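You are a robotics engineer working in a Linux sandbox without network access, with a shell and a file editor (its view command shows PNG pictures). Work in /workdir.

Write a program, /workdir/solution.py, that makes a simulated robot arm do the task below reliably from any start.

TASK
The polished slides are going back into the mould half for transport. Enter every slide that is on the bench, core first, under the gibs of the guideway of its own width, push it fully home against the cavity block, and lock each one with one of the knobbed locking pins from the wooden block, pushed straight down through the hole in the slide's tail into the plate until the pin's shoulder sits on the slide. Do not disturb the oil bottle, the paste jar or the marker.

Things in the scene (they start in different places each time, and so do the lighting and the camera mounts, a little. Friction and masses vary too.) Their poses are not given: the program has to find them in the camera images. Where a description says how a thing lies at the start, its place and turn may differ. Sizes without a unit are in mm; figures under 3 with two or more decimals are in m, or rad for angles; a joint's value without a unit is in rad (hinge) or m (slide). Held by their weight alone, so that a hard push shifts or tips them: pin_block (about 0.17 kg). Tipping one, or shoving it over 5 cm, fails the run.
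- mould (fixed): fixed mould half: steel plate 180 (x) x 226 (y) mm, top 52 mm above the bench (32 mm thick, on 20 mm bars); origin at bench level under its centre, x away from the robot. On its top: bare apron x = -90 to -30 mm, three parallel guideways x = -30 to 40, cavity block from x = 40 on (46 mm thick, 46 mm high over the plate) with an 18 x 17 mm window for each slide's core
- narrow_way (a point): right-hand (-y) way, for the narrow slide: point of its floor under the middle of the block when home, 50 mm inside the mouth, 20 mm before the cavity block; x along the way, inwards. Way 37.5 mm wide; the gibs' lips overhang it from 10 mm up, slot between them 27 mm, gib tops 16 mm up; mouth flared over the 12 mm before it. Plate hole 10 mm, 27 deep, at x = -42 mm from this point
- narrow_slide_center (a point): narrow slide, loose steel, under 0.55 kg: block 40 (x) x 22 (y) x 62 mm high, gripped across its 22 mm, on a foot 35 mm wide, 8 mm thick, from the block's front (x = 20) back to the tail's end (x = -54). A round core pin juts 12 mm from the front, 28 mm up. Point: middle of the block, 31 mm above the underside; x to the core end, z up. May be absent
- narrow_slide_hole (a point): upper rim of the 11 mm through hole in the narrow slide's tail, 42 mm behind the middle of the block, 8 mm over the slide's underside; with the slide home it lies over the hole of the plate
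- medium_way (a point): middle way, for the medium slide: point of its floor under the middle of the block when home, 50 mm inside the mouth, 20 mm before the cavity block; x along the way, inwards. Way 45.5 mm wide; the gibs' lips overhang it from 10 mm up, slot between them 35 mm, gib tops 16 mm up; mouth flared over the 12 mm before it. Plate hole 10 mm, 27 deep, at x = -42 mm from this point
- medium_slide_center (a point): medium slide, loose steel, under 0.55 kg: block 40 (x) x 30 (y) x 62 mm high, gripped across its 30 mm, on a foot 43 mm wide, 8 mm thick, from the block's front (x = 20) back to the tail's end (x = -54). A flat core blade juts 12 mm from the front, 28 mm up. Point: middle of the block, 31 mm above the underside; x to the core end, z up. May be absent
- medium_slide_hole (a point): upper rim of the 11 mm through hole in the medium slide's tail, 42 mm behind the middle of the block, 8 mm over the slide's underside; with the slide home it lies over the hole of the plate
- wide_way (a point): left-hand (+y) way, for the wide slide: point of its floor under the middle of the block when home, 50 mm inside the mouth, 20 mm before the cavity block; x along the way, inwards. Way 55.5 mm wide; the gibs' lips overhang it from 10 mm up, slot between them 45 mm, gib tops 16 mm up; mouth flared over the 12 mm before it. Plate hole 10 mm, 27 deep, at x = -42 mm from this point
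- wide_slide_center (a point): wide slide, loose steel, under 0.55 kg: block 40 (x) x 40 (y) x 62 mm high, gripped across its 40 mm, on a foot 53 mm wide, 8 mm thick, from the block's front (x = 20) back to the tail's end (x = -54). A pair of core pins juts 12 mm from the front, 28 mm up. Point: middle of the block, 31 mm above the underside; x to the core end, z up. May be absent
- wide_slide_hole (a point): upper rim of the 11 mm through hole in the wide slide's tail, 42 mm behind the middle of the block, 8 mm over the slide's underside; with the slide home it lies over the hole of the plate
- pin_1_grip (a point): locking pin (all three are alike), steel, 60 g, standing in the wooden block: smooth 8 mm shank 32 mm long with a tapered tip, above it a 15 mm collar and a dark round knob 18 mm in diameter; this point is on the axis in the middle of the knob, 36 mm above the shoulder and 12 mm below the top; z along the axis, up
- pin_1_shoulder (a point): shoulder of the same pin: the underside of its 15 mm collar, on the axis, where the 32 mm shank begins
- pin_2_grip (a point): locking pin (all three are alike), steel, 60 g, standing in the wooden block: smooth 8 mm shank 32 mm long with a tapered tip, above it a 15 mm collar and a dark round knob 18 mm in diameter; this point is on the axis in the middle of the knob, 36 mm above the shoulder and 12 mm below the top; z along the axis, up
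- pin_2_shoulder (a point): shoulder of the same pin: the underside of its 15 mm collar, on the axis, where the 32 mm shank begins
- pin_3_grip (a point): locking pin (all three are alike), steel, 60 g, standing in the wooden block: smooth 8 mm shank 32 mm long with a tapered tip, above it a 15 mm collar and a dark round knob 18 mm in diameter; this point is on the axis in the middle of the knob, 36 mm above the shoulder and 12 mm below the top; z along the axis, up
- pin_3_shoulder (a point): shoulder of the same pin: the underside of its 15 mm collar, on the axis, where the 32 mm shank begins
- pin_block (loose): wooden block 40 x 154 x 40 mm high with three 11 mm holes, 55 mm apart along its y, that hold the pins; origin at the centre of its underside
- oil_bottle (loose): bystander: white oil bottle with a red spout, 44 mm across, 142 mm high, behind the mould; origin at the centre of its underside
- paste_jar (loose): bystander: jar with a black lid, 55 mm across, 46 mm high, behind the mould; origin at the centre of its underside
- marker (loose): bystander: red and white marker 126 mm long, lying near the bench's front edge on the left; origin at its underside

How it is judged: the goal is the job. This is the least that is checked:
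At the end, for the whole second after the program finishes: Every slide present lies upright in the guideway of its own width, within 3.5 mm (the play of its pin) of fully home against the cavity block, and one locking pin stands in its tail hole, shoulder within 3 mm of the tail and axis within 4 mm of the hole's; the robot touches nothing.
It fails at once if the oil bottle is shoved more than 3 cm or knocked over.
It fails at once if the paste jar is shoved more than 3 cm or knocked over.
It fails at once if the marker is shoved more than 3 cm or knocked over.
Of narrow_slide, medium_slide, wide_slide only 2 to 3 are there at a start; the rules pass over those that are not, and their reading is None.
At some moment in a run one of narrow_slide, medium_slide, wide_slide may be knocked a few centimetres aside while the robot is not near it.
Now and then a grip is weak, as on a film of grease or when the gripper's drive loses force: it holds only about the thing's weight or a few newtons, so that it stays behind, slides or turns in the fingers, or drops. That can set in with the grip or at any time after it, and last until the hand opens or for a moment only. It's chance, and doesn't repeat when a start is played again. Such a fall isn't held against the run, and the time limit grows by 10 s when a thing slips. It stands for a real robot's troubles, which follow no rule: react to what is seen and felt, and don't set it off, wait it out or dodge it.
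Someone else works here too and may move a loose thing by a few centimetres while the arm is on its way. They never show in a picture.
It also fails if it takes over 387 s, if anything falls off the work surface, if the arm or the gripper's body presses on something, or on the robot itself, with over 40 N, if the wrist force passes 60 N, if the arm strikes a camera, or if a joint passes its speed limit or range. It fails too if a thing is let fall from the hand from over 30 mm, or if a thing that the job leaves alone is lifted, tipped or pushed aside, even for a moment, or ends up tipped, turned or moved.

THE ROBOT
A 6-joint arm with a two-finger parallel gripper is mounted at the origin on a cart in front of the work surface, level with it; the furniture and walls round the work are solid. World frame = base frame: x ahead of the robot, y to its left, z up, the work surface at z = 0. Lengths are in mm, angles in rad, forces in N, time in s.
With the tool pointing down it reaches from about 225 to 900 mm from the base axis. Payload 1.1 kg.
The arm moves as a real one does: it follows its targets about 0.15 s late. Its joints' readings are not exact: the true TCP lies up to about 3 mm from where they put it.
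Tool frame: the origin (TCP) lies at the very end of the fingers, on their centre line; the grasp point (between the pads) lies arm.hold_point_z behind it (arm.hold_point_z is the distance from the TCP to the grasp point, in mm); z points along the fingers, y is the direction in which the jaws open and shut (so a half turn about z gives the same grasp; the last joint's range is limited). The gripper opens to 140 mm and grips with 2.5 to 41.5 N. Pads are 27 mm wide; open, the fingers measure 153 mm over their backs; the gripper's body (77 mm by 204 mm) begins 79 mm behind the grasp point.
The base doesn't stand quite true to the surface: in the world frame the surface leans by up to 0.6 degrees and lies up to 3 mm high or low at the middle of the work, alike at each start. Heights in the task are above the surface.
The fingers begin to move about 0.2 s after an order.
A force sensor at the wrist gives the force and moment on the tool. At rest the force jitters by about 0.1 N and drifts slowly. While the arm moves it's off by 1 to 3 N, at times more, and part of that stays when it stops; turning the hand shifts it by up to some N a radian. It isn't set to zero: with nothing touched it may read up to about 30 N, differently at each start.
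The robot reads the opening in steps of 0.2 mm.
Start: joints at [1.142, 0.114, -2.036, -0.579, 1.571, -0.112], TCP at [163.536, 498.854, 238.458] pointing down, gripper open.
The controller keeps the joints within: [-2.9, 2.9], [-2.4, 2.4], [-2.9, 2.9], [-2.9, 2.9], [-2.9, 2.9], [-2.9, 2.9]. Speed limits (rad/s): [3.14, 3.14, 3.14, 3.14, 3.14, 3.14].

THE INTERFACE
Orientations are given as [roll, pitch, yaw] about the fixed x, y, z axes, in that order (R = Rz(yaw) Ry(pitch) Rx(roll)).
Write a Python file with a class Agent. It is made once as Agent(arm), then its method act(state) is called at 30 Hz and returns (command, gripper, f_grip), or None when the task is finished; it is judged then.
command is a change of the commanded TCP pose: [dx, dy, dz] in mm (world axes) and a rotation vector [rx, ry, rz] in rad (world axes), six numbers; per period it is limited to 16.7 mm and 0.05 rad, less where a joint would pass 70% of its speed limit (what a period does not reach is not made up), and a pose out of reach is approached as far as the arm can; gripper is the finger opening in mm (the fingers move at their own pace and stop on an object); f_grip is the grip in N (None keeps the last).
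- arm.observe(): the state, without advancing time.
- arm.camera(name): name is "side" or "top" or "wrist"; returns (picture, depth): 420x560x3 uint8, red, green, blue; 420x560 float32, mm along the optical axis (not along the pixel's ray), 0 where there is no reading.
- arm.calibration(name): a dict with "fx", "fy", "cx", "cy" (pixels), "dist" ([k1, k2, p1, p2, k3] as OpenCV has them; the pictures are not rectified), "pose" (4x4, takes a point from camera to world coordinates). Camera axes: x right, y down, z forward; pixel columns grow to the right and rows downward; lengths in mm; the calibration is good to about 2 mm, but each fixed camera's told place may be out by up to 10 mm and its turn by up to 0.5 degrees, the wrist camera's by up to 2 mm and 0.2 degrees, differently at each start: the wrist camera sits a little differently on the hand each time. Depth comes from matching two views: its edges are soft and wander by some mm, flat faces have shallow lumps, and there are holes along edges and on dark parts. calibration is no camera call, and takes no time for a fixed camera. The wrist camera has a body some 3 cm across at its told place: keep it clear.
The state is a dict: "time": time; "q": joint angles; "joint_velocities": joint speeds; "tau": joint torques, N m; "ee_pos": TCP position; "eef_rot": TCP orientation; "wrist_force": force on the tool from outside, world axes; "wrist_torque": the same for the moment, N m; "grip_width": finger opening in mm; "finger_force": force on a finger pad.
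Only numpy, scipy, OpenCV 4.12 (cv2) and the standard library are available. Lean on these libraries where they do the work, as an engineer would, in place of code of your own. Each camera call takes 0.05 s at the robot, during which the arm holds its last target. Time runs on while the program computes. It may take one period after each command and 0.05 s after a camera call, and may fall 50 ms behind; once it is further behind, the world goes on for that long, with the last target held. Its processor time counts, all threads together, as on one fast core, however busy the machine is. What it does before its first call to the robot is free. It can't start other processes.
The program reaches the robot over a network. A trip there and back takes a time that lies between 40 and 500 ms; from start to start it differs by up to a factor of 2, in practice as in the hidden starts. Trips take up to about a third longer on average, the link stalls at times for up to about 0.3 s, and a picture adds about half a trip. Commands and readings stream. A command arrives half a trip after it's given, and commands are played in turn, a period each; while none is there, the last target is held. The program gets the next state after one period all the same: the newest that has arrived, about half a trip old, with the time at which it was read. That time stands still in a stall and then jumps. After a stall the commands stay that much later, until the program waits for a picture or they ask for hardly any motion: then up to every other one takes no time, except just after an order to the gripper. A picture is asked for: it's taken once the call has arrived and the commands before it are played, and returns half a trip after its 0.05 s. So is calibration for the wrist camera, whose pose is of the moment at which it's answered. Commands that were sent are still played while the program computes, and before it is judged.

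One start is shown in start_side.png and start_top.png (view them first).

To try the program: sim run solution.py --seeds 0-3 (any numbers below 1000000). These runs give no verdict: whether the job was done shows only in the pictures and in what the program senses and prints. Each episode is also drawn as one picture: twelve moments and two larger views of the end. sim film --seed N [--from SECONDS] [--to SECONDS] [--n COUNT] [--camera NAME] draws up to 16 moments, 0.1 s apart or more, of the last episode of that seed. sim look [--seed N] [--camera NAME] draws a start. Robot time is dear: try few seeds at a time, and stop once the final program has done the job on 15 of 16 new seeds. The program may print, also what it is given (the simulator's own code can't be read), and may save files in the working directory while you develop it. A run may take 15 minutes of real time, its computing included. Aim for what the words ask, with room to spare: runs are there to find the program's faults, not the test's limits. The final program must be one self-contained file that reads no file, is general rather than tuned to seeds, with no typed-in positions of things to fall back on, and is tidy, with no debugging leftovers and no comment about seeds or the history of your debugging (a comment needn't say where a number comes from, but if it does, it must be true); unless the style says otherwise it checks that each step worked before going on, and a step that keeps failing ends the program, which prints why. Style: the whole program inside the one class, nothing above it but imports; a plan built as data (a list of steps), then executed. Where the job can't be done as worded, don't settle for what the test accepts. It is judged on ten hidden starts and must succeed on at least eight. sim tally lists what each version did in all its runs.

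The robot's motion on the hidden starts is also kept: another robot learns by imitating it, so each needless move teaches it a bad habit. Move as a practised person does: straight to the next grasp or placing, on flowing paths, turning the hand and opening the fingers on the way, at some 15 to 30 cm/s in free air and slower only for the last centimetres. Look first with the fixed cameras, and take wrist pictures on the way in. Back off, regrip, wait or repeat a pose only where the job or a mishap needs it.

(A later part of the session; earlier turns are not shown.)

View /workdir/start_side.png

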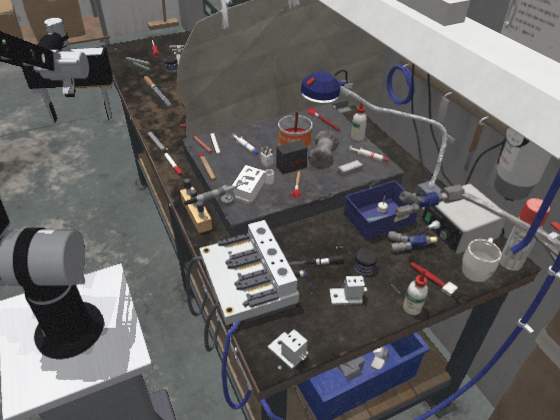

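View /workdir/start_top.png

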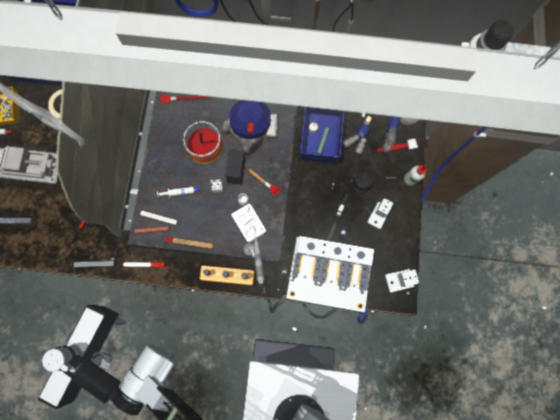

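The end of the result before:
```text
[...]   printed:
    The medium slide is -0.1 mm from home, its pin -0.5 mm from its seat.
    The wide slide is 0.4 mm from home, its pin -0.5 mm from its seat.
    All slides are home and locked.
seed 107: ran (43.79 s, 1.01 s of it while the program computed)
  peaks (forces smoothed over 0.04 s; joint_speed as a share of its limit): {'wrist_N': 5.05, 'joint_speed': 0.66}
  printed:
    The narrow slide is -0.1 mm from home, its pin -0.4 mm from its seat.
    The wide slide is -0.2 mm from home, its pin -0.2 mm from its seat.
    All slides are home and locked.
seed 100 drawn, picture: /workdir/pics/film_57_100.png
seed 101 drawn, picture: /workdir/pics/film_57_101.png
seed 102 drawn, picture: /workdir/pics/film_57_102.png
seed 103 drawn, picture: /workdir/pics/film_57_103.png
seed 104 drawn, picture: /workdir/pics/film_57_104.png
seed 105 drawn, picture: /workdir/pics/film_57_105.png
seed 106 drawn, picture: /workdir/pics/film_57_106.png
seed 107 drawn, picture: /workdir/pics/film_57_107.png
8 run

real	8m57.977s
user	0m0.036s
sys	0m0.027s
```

```bash
cd /workdir; cat > ends.py <<'E'
import cv2,numpy as np,sys
I=[]
for f in sys.argv[1:]:
    a=cv2.imread(f); w=a[675:1125,:600]; t=a[675+130:675+340,600+190:600+470]
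    o=np.hstack([cv2.resize(w,(440,330)),cv2.resize(t,(440,330))]); o=(255*(o/255.)**.7).astype(np.uint8); cv2.putText(o,f.split('_')[-1][:-4],(5,40),0,.7,(0,255,0),2); I.append(o)
cv2.imwrite('a.png',np.vstack([np.hstack(I[i:i+2]) for i in range(0,len(I),2)]))
E
python3 ends.py pics/film_57_10?.png; sim film --seed 102 --from 33 --to 44 --n 12 --camera side;  sim film --seed 104 --from 17 --to 28 --n 12 --camera side
```

View /workdir/a.png

```text
picture: /workdir/pics/part_2_102.png
picture: /workdir/pics/part_3_104.png
```

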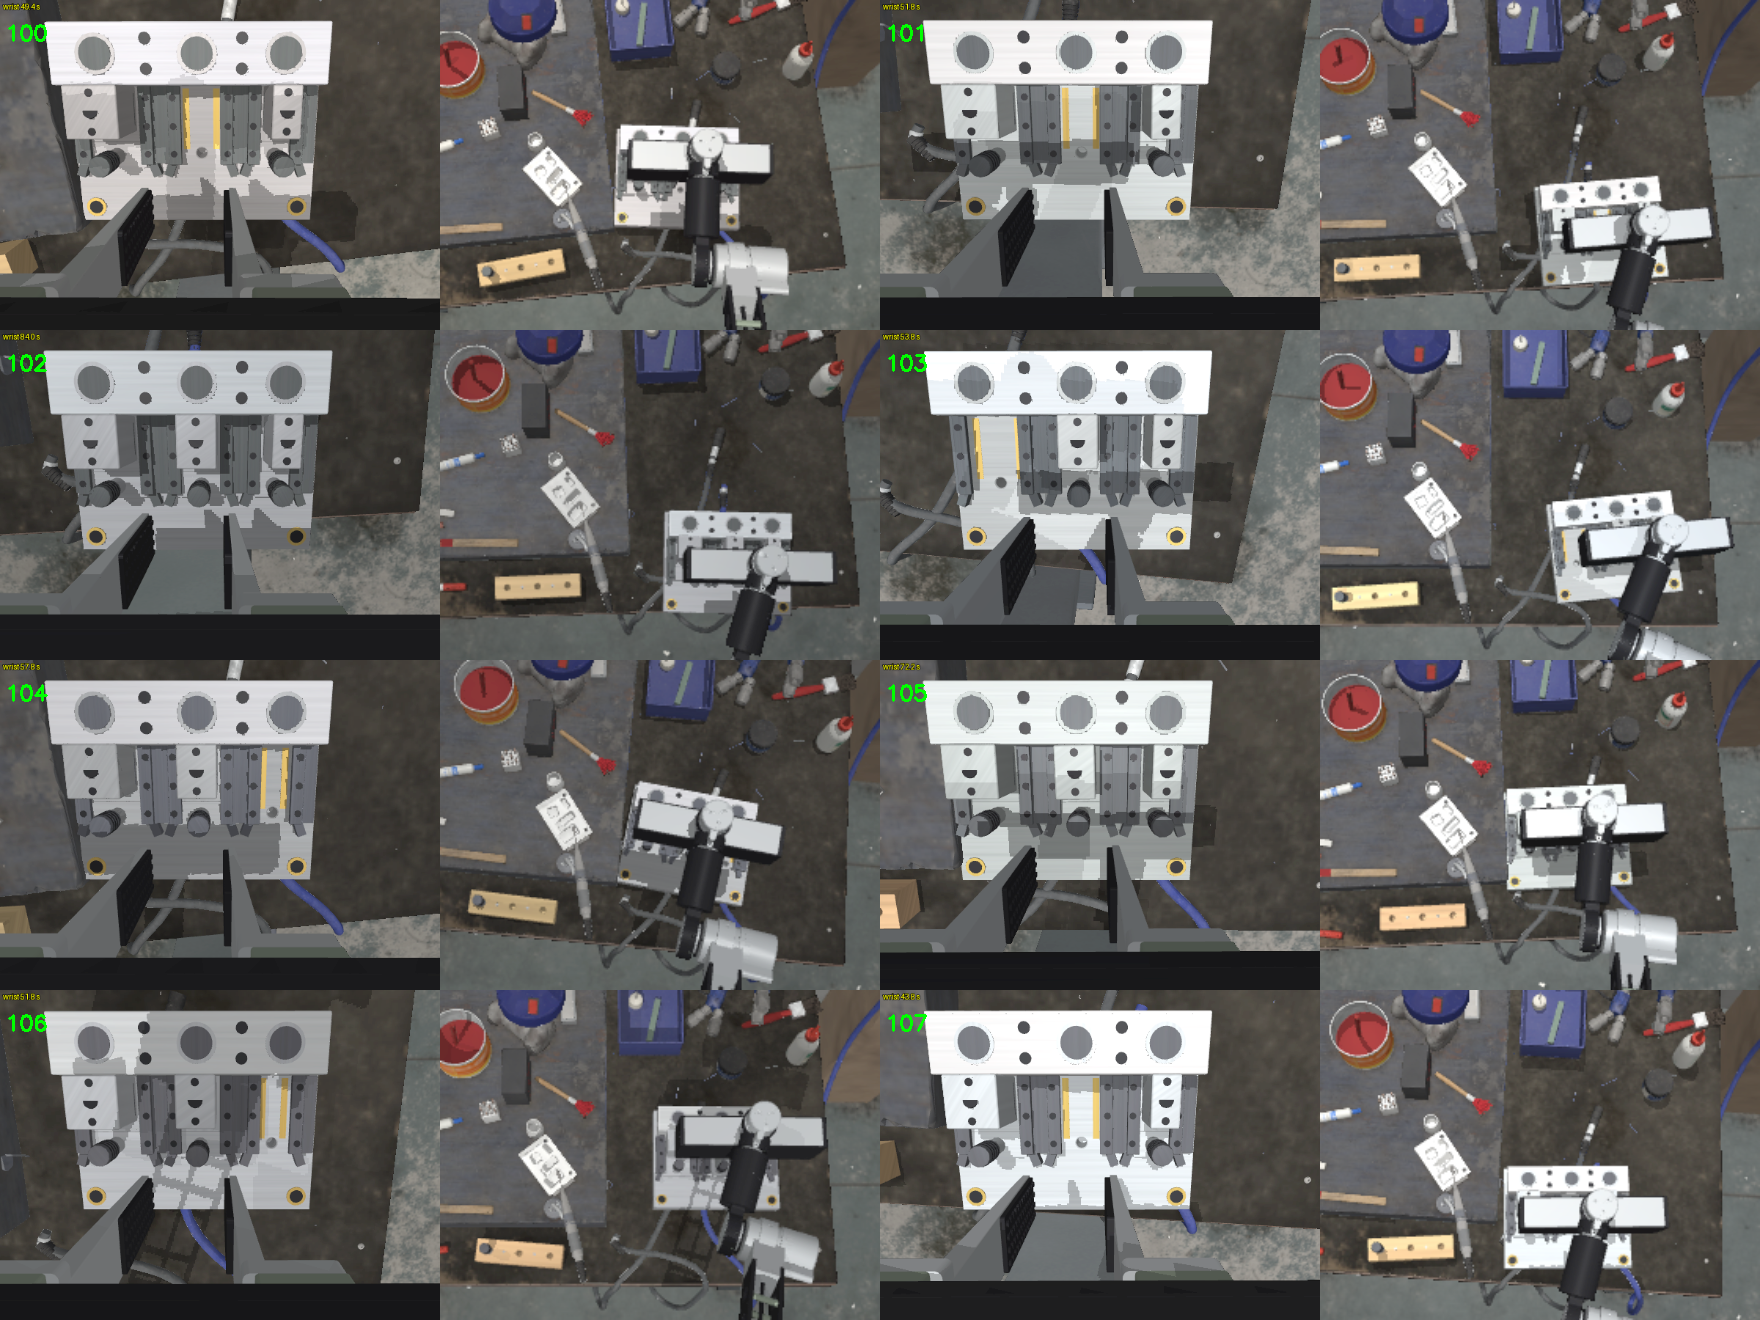

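View /workdir/pics/part_2_102.png

View /workdir/pics/part_3_104.png

```bash
cd /workdir; sim run solution.py --seeds 108-115 2>&1 | tee f2.log
```

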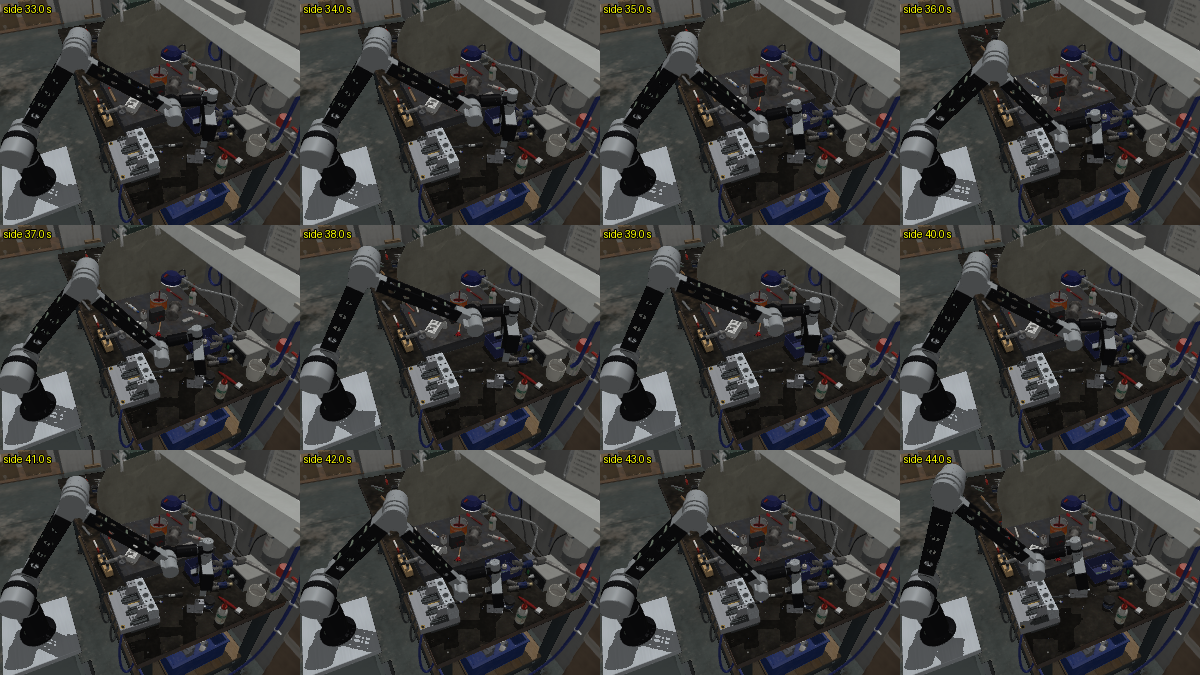

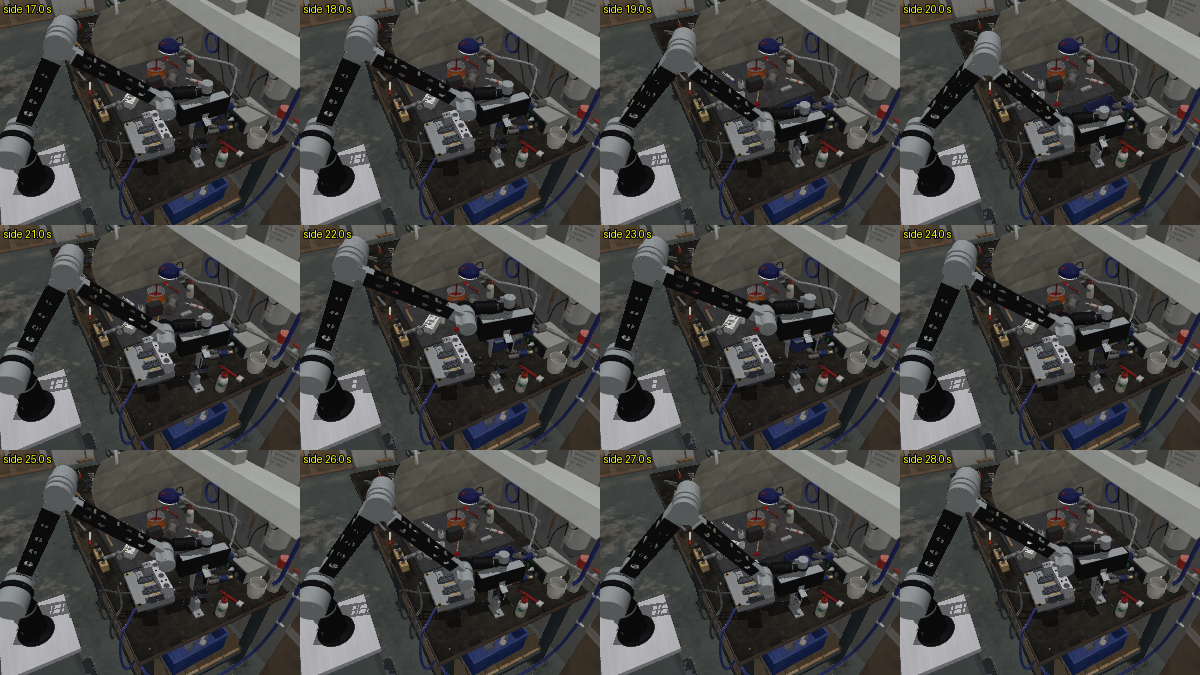

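```text
seed 108: ran (58.08 s, 1.23 s of it while the program computed)
  peaks (forces smoothed over 0.04 s; joint_speed as a share of its limit): {'wrist_N': 4.71, 'joint_speed': 0.61}; upsets: ['narrow_slide was moved 27 mm at 14.5 s']
  printed:
    At 40 s, lock_slide: the grip went slack
    At 44 s, lock_slide: the grip went slack
    The narrow slide is -0.3 mm from home, its pin -0.3 mm from its seat.
    The wide slide is -0.1 mm from home, its pin -0.3 mm from its seat.
    All slides are home and locked.
seed 109: ran (68.95 s, 1.22 s of it while the program computed)
  peaks (forces smoothed over 0.04 s; joint_speed as a share of its limit): {'wrist_N': 5.2, 'joint_speed': 0.6}
  printed:
    The medium slide is -0.1 mm from home, its pin -0.3 mm from its seat.
    The narrow slide is -0.0 mm from home, its pin -0.3 mm from its seat.
    The wide slide is 0.1 mm from home, its pin -0.3 mm from its seat.
    All slides are home and locked.
seed 110: ran (75.56 s, 1.46 s of it while the program computed)
  peaks (forces smoothed over 0.04 s; joint_speed as a share of its limit): {'wrist_N': 6.85, 'joint_speed': 0.43}; upsets: ['medium_slide knocked at 52.9 s']
  printed:
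    At 29 s, enter_slide: it slipped out of the fingers
    The medium slide is 0.0 mm from home, its pin -0.2 mm from its seat.
    The wide slide is -0.2 mm from home, its pin -0.2 mm from its seat.
    The narrow slide is -0.2 mm from home, its pin -0.4 mm from its seat.
    All slides are home and locked.
seed 111: ran (73.48 s, 1.33 s of it while the program computed)
  peaks (forces smoothed over 0.04 s; joint_speed as a share of its limit): {'wrist_N': 5.94, 'joint_speed': 0.65}; upsets: ['narrow_slide knocked at 12.4 s']
  printed:
    The medium slide is -0.1 mm from home, its pin -0.3 mm from its seat.
    The narrow slide is -0.2 mm from home, its pin -0.3 mm from its seat.
    The wide slide is -0.2 mm from home, its pin -0.2 mm from its seat.
    All slides are home and locked.
seed 112: ran (70.41 s, 1.27 s of it while the program computed)
  peaks (forces smoothed over 0.04 s; joint_speed as a share of its limit): {'wrist_N': 5.25, 'joint_speed': 0.59}; upsets: ['narrow_slide knocked at 52.0 s']
  printed:
    The medium slide is -0.2 mm from home, its pin -0.2 mm from its seat.
    The narrow slide is -0.1 mm from home, its pin -0.2 mm from its seat.
    The wide slide is -0.2 mm from home, its pin -0.2 mm from its seat.
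    All slides are home and locked.
seed 113: ran (82.1 s, 1.51 s of it while the program computed)
  peaks (forces smoothed over 0.04 s; joint_speed as a share of its limit): {'wrist_N': 5.3, 'joint_speed': 0.49}
  printed:
    At 7 s, enter_slide: it slipped out of the fingers
    At 57 s, lock_slide: the grip went slack
    The medium slide is -0.0 mm from home, its pin -0.2 mm from its seat.
    The narrow slide is -0.1 mm from home, its pin -0.3 mm from its seat.
    The wide slide is -0.0 mm from home, its pin -0.3 mm from its seat.
    All slides are home and locked.
seed 114: ran (51.18 s, 1.13 s of it while the program computed)
  peaks (forces smoothed over 0.04 s; joint_speed as a share of its limit): {'wrist_N': 5.95, 'joint_speed': 0.62}; upsets: ['narrow_slide knocked at 8.6 s']
  printed:
    At 15 s, enter_slide: the slide is not in view
    The narrow slide is -0.1 mm from home, its pin -0.4 mm from its seat.
    The wide slide is -0.2 mm from home, its pin -0.3 mm from its seat.
    All slides are home and locked.
seed 115: ran (47.21 s, 0.96 s of it while the program computed)
  peaks (forces smoothed over 0.04 s; joint_speed as a share of its limit): {'wrist_N': 5.13, 'joint_speed': 0.55}; upsets: ['narrow_slide knocked at 33.4 s']
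  printed:
    The medium slide is -0.1 mm from home, its pin -0.2 mm from its seat.
    The narrow slide is -0.5 mm from home, its pin -0.3 mm from its seat.
    All slides are home and locked.
seed 108 drawn, picture: /workdir/pics/film_65_108.png
seed 109 drawn, picture: /workdir/pics/film_65_109.png
seed 110 drawn, picture: /workdir/pics/film_65_110.png
seed 111 drawn, picture: /workdir/pics/film_65_111.png
seed 112 drawn, picture: /workdir/pics/film_65_112.png
seed 113 drawn, picture: /workdir/pics/film_65_113.png
seed 114 drawn, picture: /workdir/pics/film_65_114.png
seed 115 drawn, picture: /workdir/pics/film_65_115.png
8 run
```

```bash
cd /workdir; ls pics/film_65_1*.png; python3 ends.py pics/film_65_1*.png; sim tally | tail -30; grep -v '# DEBUG' debug_version.py | diff - solution.py && echo same; wc -l solution.py
```

View /workdir/a.png

```text
pics/film_65_108.png
pics/film_65_109.png
pics/film_65_110.png
pics/film_65_111.png
pics/film_65_112.png
pics/film_65_113.png
pics/film_65_114.png
pics/film_65_115.png
version 1, probe.py: 8 runs, on seeds 0-7; peak wrist force 0 N, highest fall 0 mm, largest shift of a thing to be left alone 0 mm
version 2, probe2.py: 2 runs, on seeds 1-2; peak wrist force 1 N, highest fall 0 mm, largest shift of a thing to be left alone 0 mm
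version 3, probe3.py: 20 runs, on seeds 8-27; peak wrist force 0 N, highest fall 0 mm, largest shift of a thing to be left alone 0 mm
version 4, dev.py: 1 runs, on seeds 1; peak wrist force 6 N, highest fall 0 mm, largest shift of a thing to be left alone 2 mm
version 5, dev.py: 4 runs, on seeds 2,13,24-25; peak wrist force 68 N, highest fall 0 mm, largest shift of a thing to be left alone 3 mm
version 6, dev1.py: 2 runs, on seeds 14,17; peak wrist force 7 N, highest fall 0 mm, largest shift of a thing to be left alone 4 mm
version 7, dev.py: 2 runs, on seeds 2,24; peak wrist force 6 N, highest fall 0 mm, largest shift of a thing to be left alone 3 mm
version 8, dev2.py: 4 runs, on seeds 8,18,21,23; peak wrist force 10 N, highest fall 595 mm, largest shift of a thing to be left alone 2 mm
version 9, dev3.py: 4 runs, on seeds 8,17,21-22; peak wrist force 41 N, highest fall 30 mm, largest shift of a thing to be left alone 0 mm
version 10, dev4.py: 2 runs, on seeds 18,24; peak wrist force 12 N, highest fall 0 mm, largest shift of a thing to be left alone 3 mm
version 11, solution.py as it stands: 16 runs, on seeds 100-115; peak wrist force 7 N, highest fall 0 mm, largest shift of a thing to be left alone 8 mm
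same
1051 solution.py
```

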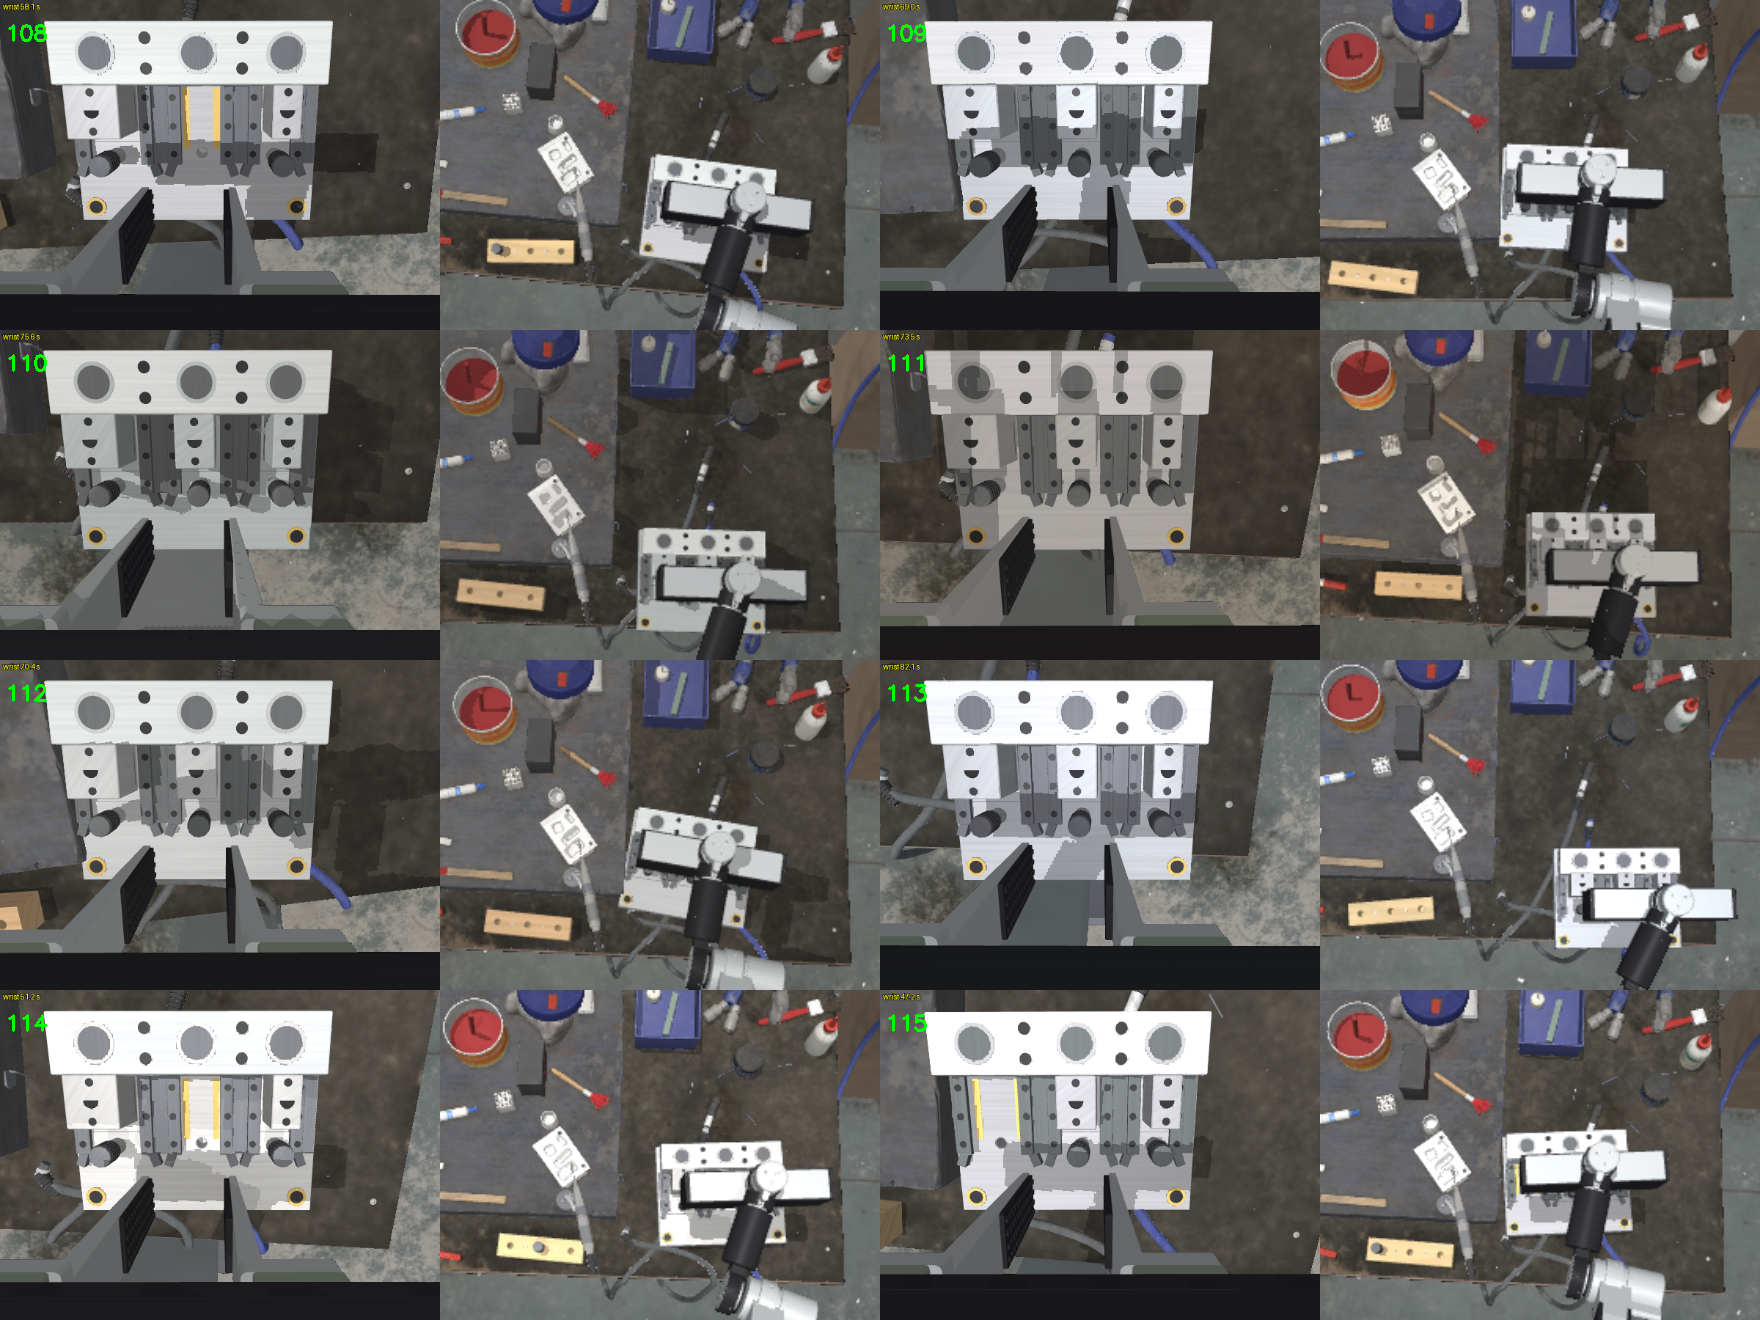

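```bash
cd /workdir; cat f1.log f2.log | cut -c1-420; sim tally | head -5; sim --help
```

```text
seed 100: ran (49.39 s, 1.27 s of it while the program computed)
  peaks (forces smoothed over 0.04 s; joint_speed as a share of its limit): {'wrist_N': 5.68, 'joint_speed': 0.56}; upsets: ['wide_slide knocked at 15.1 s']
  printed:
    The narrow slide is -0.1 mm from home, its pin -0.3 mm from its seat.
    The wide slide is -0.1 mm from home, its pin -0.4 mm from its seat.
    All slides are home and locked.
seed 101: ran (51.75 s, 1.4 s of it while the program computed)
  peaks (forces smoothed over 0.04 s; joint_speed as a share of its limit): {'wrist_N': 5.56, 'joint_speed': 0.43}; upsets: ['narrow_slide knocked at 29.4 s']
  printed:
    The narrow slide is 0.1 mm from home, its pin -0.2 mm from its seat.
    The wide slide is -0.1 mm from home, its pin -0.1 mm from its seat.
    All slides are home and locked.
seed 102: ran (84.03 s, 2.16 s of it while the program computed)
  peaks (forces smoothed over 0.04 s; joint_speed as a share of its limit): {'wrist_N': 7.43, 'joint_speed': 0.56}; upsets: ['narrow_slide was moved 26 mm at 3.2 s', 'medium_slide knocked at 10.5 s']
  printed:
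    At 37 s, enter_slide: it slipped out of the fingers
    The medium slide is -0.1 mm from home, its pin -0.2 mm from its seat.
    The narrow slide is -0.2 mm from home, its pin -0.3 mm from its seat.
    The wide slide is -0.2 mm from home, its pin -0.3 mm from its seat.
    All slides are home and locked.
seed 103: ran (53.79 s, 1.37 s of it while the program computed)
  peaks (forces smoothed over 0.04 s; joint_speed as a share of its limit): {'wrist_N': 3.77, 'joint_speed': 0.53}; upsets: ['narrow_slide was moved 18 mm at 3.9 s', 'medium_slide knocked at 29.4 s']
  printed:
    At 18 s, enter_slide: the grip went slack
    The medium slide is -0.2 mm from home, its pin -0.2 mm from its seat.
    The narrow slide is 0.0 mm from home, its pin -0.2 mm from its seat.
    All slides are home and locked.
seed 104: ran (57.84 s, 1.22 s of it while the program computed)
  peaks (forces smoothed over 0.04 s; joint_speed as a share of its limit): {'wrist_N': 4.67, 'joint_speed': 0.56}; upsets: ['medium_slide knocked at 34.8 s']
  printed:
    At 21 s, enter_slide: it slipped out of the fingers
    The medium slide is -0.3 mm from home, its pin -0.3 mm from its seat.
    The wide slide is -0.3 mm from home, its pin -0.2 mm from its seat.
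    All slides are home and locked.
seed 105: ran (72.18 s, 1.6 s of it while the program computed)
  peaks (forces smoothed over 0.04 s; joint_speed as a share of its limit): {'wrist_N': 5.75, 'joint_speed': 0.58}; upsets: ['narrow_slide was moved 29 mm at 3.5 s', 'medium_slide knocked at 28.2 s']
  printed:
    The medium slide is -0.1 mm from home, its pin -0.1 mm from its seat.
    The narrow slide is -0.3 mm from home, its pin -0.3 mm from its seat.
    The wide slide is -0.5 mm from home, its pin -0.3 mm from its seat.
    All slides are home and locked.
seed 106: ran (51.75 s, 1.26 s of it while the program computed)
  peaks (forces smoothed over 0.04 s; joint_speed as a share of its limit): {'wrist_N': 5.11, 'joint_speed': 0.54}; upsets: ['medium_slide knocked at 43.6 s']
  printed:
    The medium slide is -0.1 mm from home, its pin -0.5 mm from its seat.
    The wide slide is 0.4 mm from home, its pin -0.5 mm from its seat.
    All slides are home and locked.
seed 107: ran (43.79 s, 1.01 s of it while the program computed)
  peaks (forces smoothed over 0.04 s; joint_speed as a share of its limit): {'wrist_N': 5.05, 'joint_speed': 0.66}
  printed:
    The narrow slide is -0.1 mm from home, its pin -0.4 mm from its seat.
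    The wide slide is -0.2 mm from home, its pin -0.2 mm from its seat.
    All slides are home and locked.
seed 100 drawn, picture: /workdir/pics/film_57_100.png
seed 101 drawn, picture: /workdir/pics/film_57_101.png
seed 102 drawn, picture: /workdir/pics/film_57_102.png
seed 103 drawn, picture: /workdir/pics/film_57_103.png
seed 104 drawn, picture: /workdir/pics/film_57_104.png
seed 105 drawn, picture: /workdir/pics/film_57_105.png
seed 106 drawn, picture: /workdir/pics/film_57_106.png
seed 107 drawn, picture: /workdir/pics/film_57_107.png
8 run
seed 108: ran (58.08 s, 1.23 s of it while the program computed)
  peaks (forces smoothed over 0.04 s; joint_speed as a share of its limit): {'wrist_N': 4.71, 'joint_speed': 0.61}; upsets: ['narrow_slide was moved 27 mm at 14.5 s']
  printed:
    At 40 s, lock_slide: the grip went slack
    At 44 s, lock_slide: the grip went slack
    The narrow slide is -0.3 mm from home, its pin -0.3 mm from its seat.
    The wide slide is -0.1 mm from home, its pin -0.3 mm from its seat.
    All slides are home and locked.
seed 109: ran (68.95 s, 1.22 s of it while the program computed)
  peaks (forces smoothed over 0.04 s; joint_speed as a share of its limit): {'wrist_N': 5.2, 'joint_speed': 0.6}
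  printed:
    The medium slide is -0.1 mm from home, its pin -0.3 mm from its seat.
    The narrow slide is -0.0 mm from home, its pin -0.3 mm from its seat.
    The wide slide is 0.1 mm from home, its pin -0.3 mm from its seat.
    All slides are home and locked.
seed 110: ran (75.56 s, 1.46 s of it while the program computed)
  peaks (forces smoothed over 0.04 s; joint_speed as a share of its limit): {'wrist_N': 6.85, 'joint_speed': 0.43}; upsets: ['medium_slide knocked at 52.9 s']
  printed:
    At 29 s, enter_slide: it slipped out of the fingers
    The medium slide is 0.0 mm from home, its pin -0.2 mm from its seat.
    The wide slide is -0.2 mm from home, its pin -0.2 mm from its seat.
    The narrow slide is -0.2 mm from home, its pin -0.4 mm from its seat.
    All slides are home and locked.
seed 111: ran (73.48 s, 1.33 s of it while the program computed)
  peaks (forces smoothed over 0.04 s; joint_speed as a share of its limit): {'wrist_N': 5.94, 'joint_speed': 0.65}; upsets: ['narrow_slide knocked at 12.4 s']
  printed:
    The medium slide is -0.1 mm from home, its pin -0.3 mm from its seat.
    The narrow slide is -0.2 mm from home, its pin -0.3 mm from its seat.
    The wide slide is -0.2 mm from home, its pin -0.2 mm from its seat.
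    All slides are home and locked.
seed 112: ran (70.41 s, 1.27 s of it while the program computed)
  peaks (forces smoothed over 0.04 s; joint_speed as a share of its limit): {'wrist_N': 5.25, 'joint_speed': 0.59}; upsets: ['narrow_slide knocked at 52.0 s']
  printed:
    The medium slide is -0.2 mm from home, its pin -0.2 mm from its seat.
    The narrow slide is -0.1 mm from home, its pin -0.2 mm from its seat.
    The wide slide is -0.2 mm from home, its pin -0.2 mm from its seat.
    All slides are home and locked.
seed 113: ran (82.1 s, 1.51 s of it while the program computed)
  peaks (forces smoothed over 0.04 s; joint_speed as a share of its limit): {'wrist_N': 5.3, 'joint_speed': 0.49}
  printed:
    At 7 s, enter_slide: it slipped out of the fingers
    At 57 s, lock_slide: the grip went slack
    The medium slide is -0.0 mm from home, its pin -0.2 mm from its seat.
    The narrow slide is -0.1 mm from home, its pin -0.3 mm from its seat.
    The wide slide is -0.0 mm from home, its pin -0.3 mm from its seat.
    All slides are home and locked.
seed 114: ran (51.18 s, 1.13 s of it while the program computed)
  peaks (forces smoothed over 0.04 s; joint_speed as a share of its limit): {'wrist_N': 5.95, 'joint_speed': 0.62}; upsets: ['narrow_slide knocked at 8.6 s']
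  printed:
    At 15 s, enter_slide: the slide is not in view
    The narrow slide is -0.1 mm from home, its pin -0.4 mm from its seat.
    The wide slide is -0.2 mm from home, its pin -0.3 mm from its seat.
    All slides are home and locked.
seed 115: ran (47.21 s, 0.96 s of it while the program computed)
  peaks (forces smoothed over 0.04 s; joint_speed as a share of its limit): {'wrist_N': 5.13, 'joint_speed': 0.55}; upsets: ['narrow_slide knocked at 33.4 s']
  printed:
    The medium slide is -0.1 mm from home, its pin -0.2 mm from its seat.
    The narrow slide is -0.5 mm from home, its pin -0.3 mm from its seat.
    All slides are home and locked.
seed 108 drawn, picture: /workdir/pics/film_65_108.png
seed 109 drawn, picture: /workdir/pics/film_65_109.png
seed 110 drawn, picture: /workdir/pics/film_65_110.png
seed 111 drawn, picture: /workdir/pics/film_65_111.png
seed 112 drawn, picture: /workdir/pics/film_65_112.png
seed 113 drawn, picture: /workdir/pics/film_65_113.png
seed 114 drawn, picture: /workdir/pics/film_65_114.png
seed 115 drawn, picture: /workdir/pics/film_65_115.png
8 run
version 1, probe.py: 8 runs, on seeds 0-7; peak wrist force 0 N, highest fall 0 mm, largest shift of a thing to be left alone 0 mm
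version 2, probe2.py: 2 runs, on seeds 1-2; peak wrist force 1 N, highest fall 0 mm, largest shift of a thing to be left alone 0 mm
version 3, probe3.py: 20 runs, on seeds 8-27; peak wrist force 0 N, highest fall 0 mm, largest shift of a thing to be left alone 0 mm
version 4, dev.py: 1 runs, on seeds 1; peak wrist force 6 N, highest fall 0 mm, largest shift of a thing to be left alone 2 mm
version 5, dev.py: 4 runs, on seeds 2,13,24-25; peak wrist force 68 N, highest fall 0 mm, largest shift of a thing to be left alone 3 mm
usage: sim [-h] {run,look,film,tally} ...

positional arguments:
  {run,look,film,tally}

options:
  -h, --help            show this help message and exit
```

```bash
cd /workdir; sim film --help; sim film --seed 108 --n 2 --camera top; python3 -c "
import cv2,glob,os
f=max(glob.glob('pics/*.png'),key=os.path.getmtime);print(f,cv2.imread(f).shape)"
```

```bash
cd /workdir; grep -n "def " solution.py; sed -n '/def fetch_pin/,/^    def [a-z_]*(/p' solution.py
```

```text
usage: sim film [-h] [--seed SEED] [--from START] [--to STOP] [--n N]
                [--camera CAMERA]

options:
  -h, --help       show this help message and exit
  --seed SEED
  --from START
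  --to STOP
  --n N
  --camera CAMERA
picture: /workdir/pics/part_4_108.png
pics/part_4_108.png (450, 1200, 3)
```

```text
48:    def __init__(self, arm):
65:    def act(self, state):
72:    def run(self):
83:    def make_plan(self):
90:    def execute(self, step, *things):
100:    def enter_slide(self, slide):
105:    def lock_slide(self, slide):
110:    def inspect(self):
136:    def fetch_slide(self, slide):
151:    def sight(self, slide):
168:    def stand_up(self, shot, slide):
205:    def square_up(self, slide, grasp):
216:    def choose_slide_grasp(self, shot, slide):
230:    def push_home(self, slide):
232:        def at(x, z=0.6):
235:        def offset():
265:    def holds_well(self, hand):
272:    def fetch_pin(self):
292:    def note_pins(self, shot):
301:    def choose_pin_grasp(self, pins, keep_to):
320:    def push_pin(self, slide):
322:        def at(height, x=0.0, y=0.0):
325:        def check(settled=True, touching=False):
368:    def hand_boxes(opening):
375:    def clearance(self, hand, opening, points):
384:    def close(self, force):
396:    def take(self, thing, model, width, grasp):
404:    def watch_grip(self):
422:    def release(self, opening):
428:    def hand_for(self, pose):
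434:    def hand(self):
437:    def posture(self, hand):
444:    def can_reach(self, hand):
452:    def coordinates(self, hand):
459:    def command(self, goal):
465:    def move(self, legs, blend=0.35, opening=None):
490:    def give_way(self):
501:    def travel(self, hand, opening=None, wanted=None, then=()):
514:    def descend(self, grasp, rise, thing):
519:    def lowest_height(self, point, obstacles, opening):
537:    def wait(self, seconds):
541:    def look(self, settled=True, touching=False):
560:    def overlook(self, pose):
567:    def survey(self):
587:    def blobs(self, shot, mask):
598:    def morph(mask, operation, size=3):
602:    def find_mould(self, shot):
610:    def find_pin_block(self, shot):
622:    def find_slides(self, shot):
636:    def match_outline(self, shot, centre, ignore):
656:    def find_clutter(self, shot):
668:    def obstacles(self, wanted=None, absent=None):
689:    def way(self, kind, x=HOME_X):
692:    def bench_plane(self, shot):
703:    def upward(self, shot):
710:    def faces(self, shot):
729:    def locate_slide(self, shot, slide, within):
759:    def seen_around(self, shot, slide):
768:    def gap_to_home(self, shot, slide):
785:    def locate_mould(self, shot):
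804:    def locate_held(self, shot):
822:    def find_standing_pins(self, shot):
836:    def make_shot(self, name, picture, depth, calibration):
852:    def project(self, shot, points, with_depth=False):
860:    def sample(self, shot, points):
869:    def search(self, shot, model, guesses, tolerance=2.5):
885:    def find_dots(self, shot, model, pose, reach):
906:    def refine(self, shot, model, pose, spread, reach=4):
921:            def residuals(change):
934:    def slide_model(self, kind):
949:    def mould_model(self):
960:    def box_model(self, boxes, spacing, inset, dots, faces=tuple(itertools.product(range(3), range(2)))):
977:    def pin_model(self):
996:    def frame(x=0.0, y=0.0, z=0.0, roll=0.0, pitch=0.0, yaw=0.0):
1003:    def frames(*ranges):
1012:    def vector(pose):
1016:    def apply(pose, points):
1020:    def height_in(frame, pose):
1024:    def apart(pose, other):
1029:    def rectangle(points):
1035:    def wrap(angle):
1039:    def corners(box):
1043:    def box_distance(points, box):
1048:    def thin(points, cell):
    def fetch_pin(self):
        if not self.pins:
            self.note_pins((yield from self.overlook(self.pin_block)))
        pins, keep_to = self.pins, None
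        for _ in range(2):
            expected, grasp = self.choose_pin_grasp(pins, keep_to)
            yield from self.travel(grasp @ self.frame(z=50), opening=self.PIN_OPENING)
            shot = yield from self.look()
            self.pins = [pin for pin in self.pins if pin is not expected]
            pins, keep_to = self.note_pins(shot), shot.hand
            pin, grasp = self.choose_pin_grasp(pins, keep_to)
            if self.apart(pin.pose, expected.pose) < 18:
                break
        yield from self.descend(grasp, 28, pin)
        yield from self.close(self.PIN_GRIP)
        # The pin is round, so its frame may be turned to face the way the hand does.
        pin.pose = pin.pose @ self.frame(yaw=self.vector(np.linalg.inv(pin.pose) @ grasp)[5])
        yield from self.take(pin, self.pin_shape, self.KNOB_WIDTH, grasp)
        self.pins = [other for other in self.pins if other is not pin]

    def note_pins(self, shot):
```

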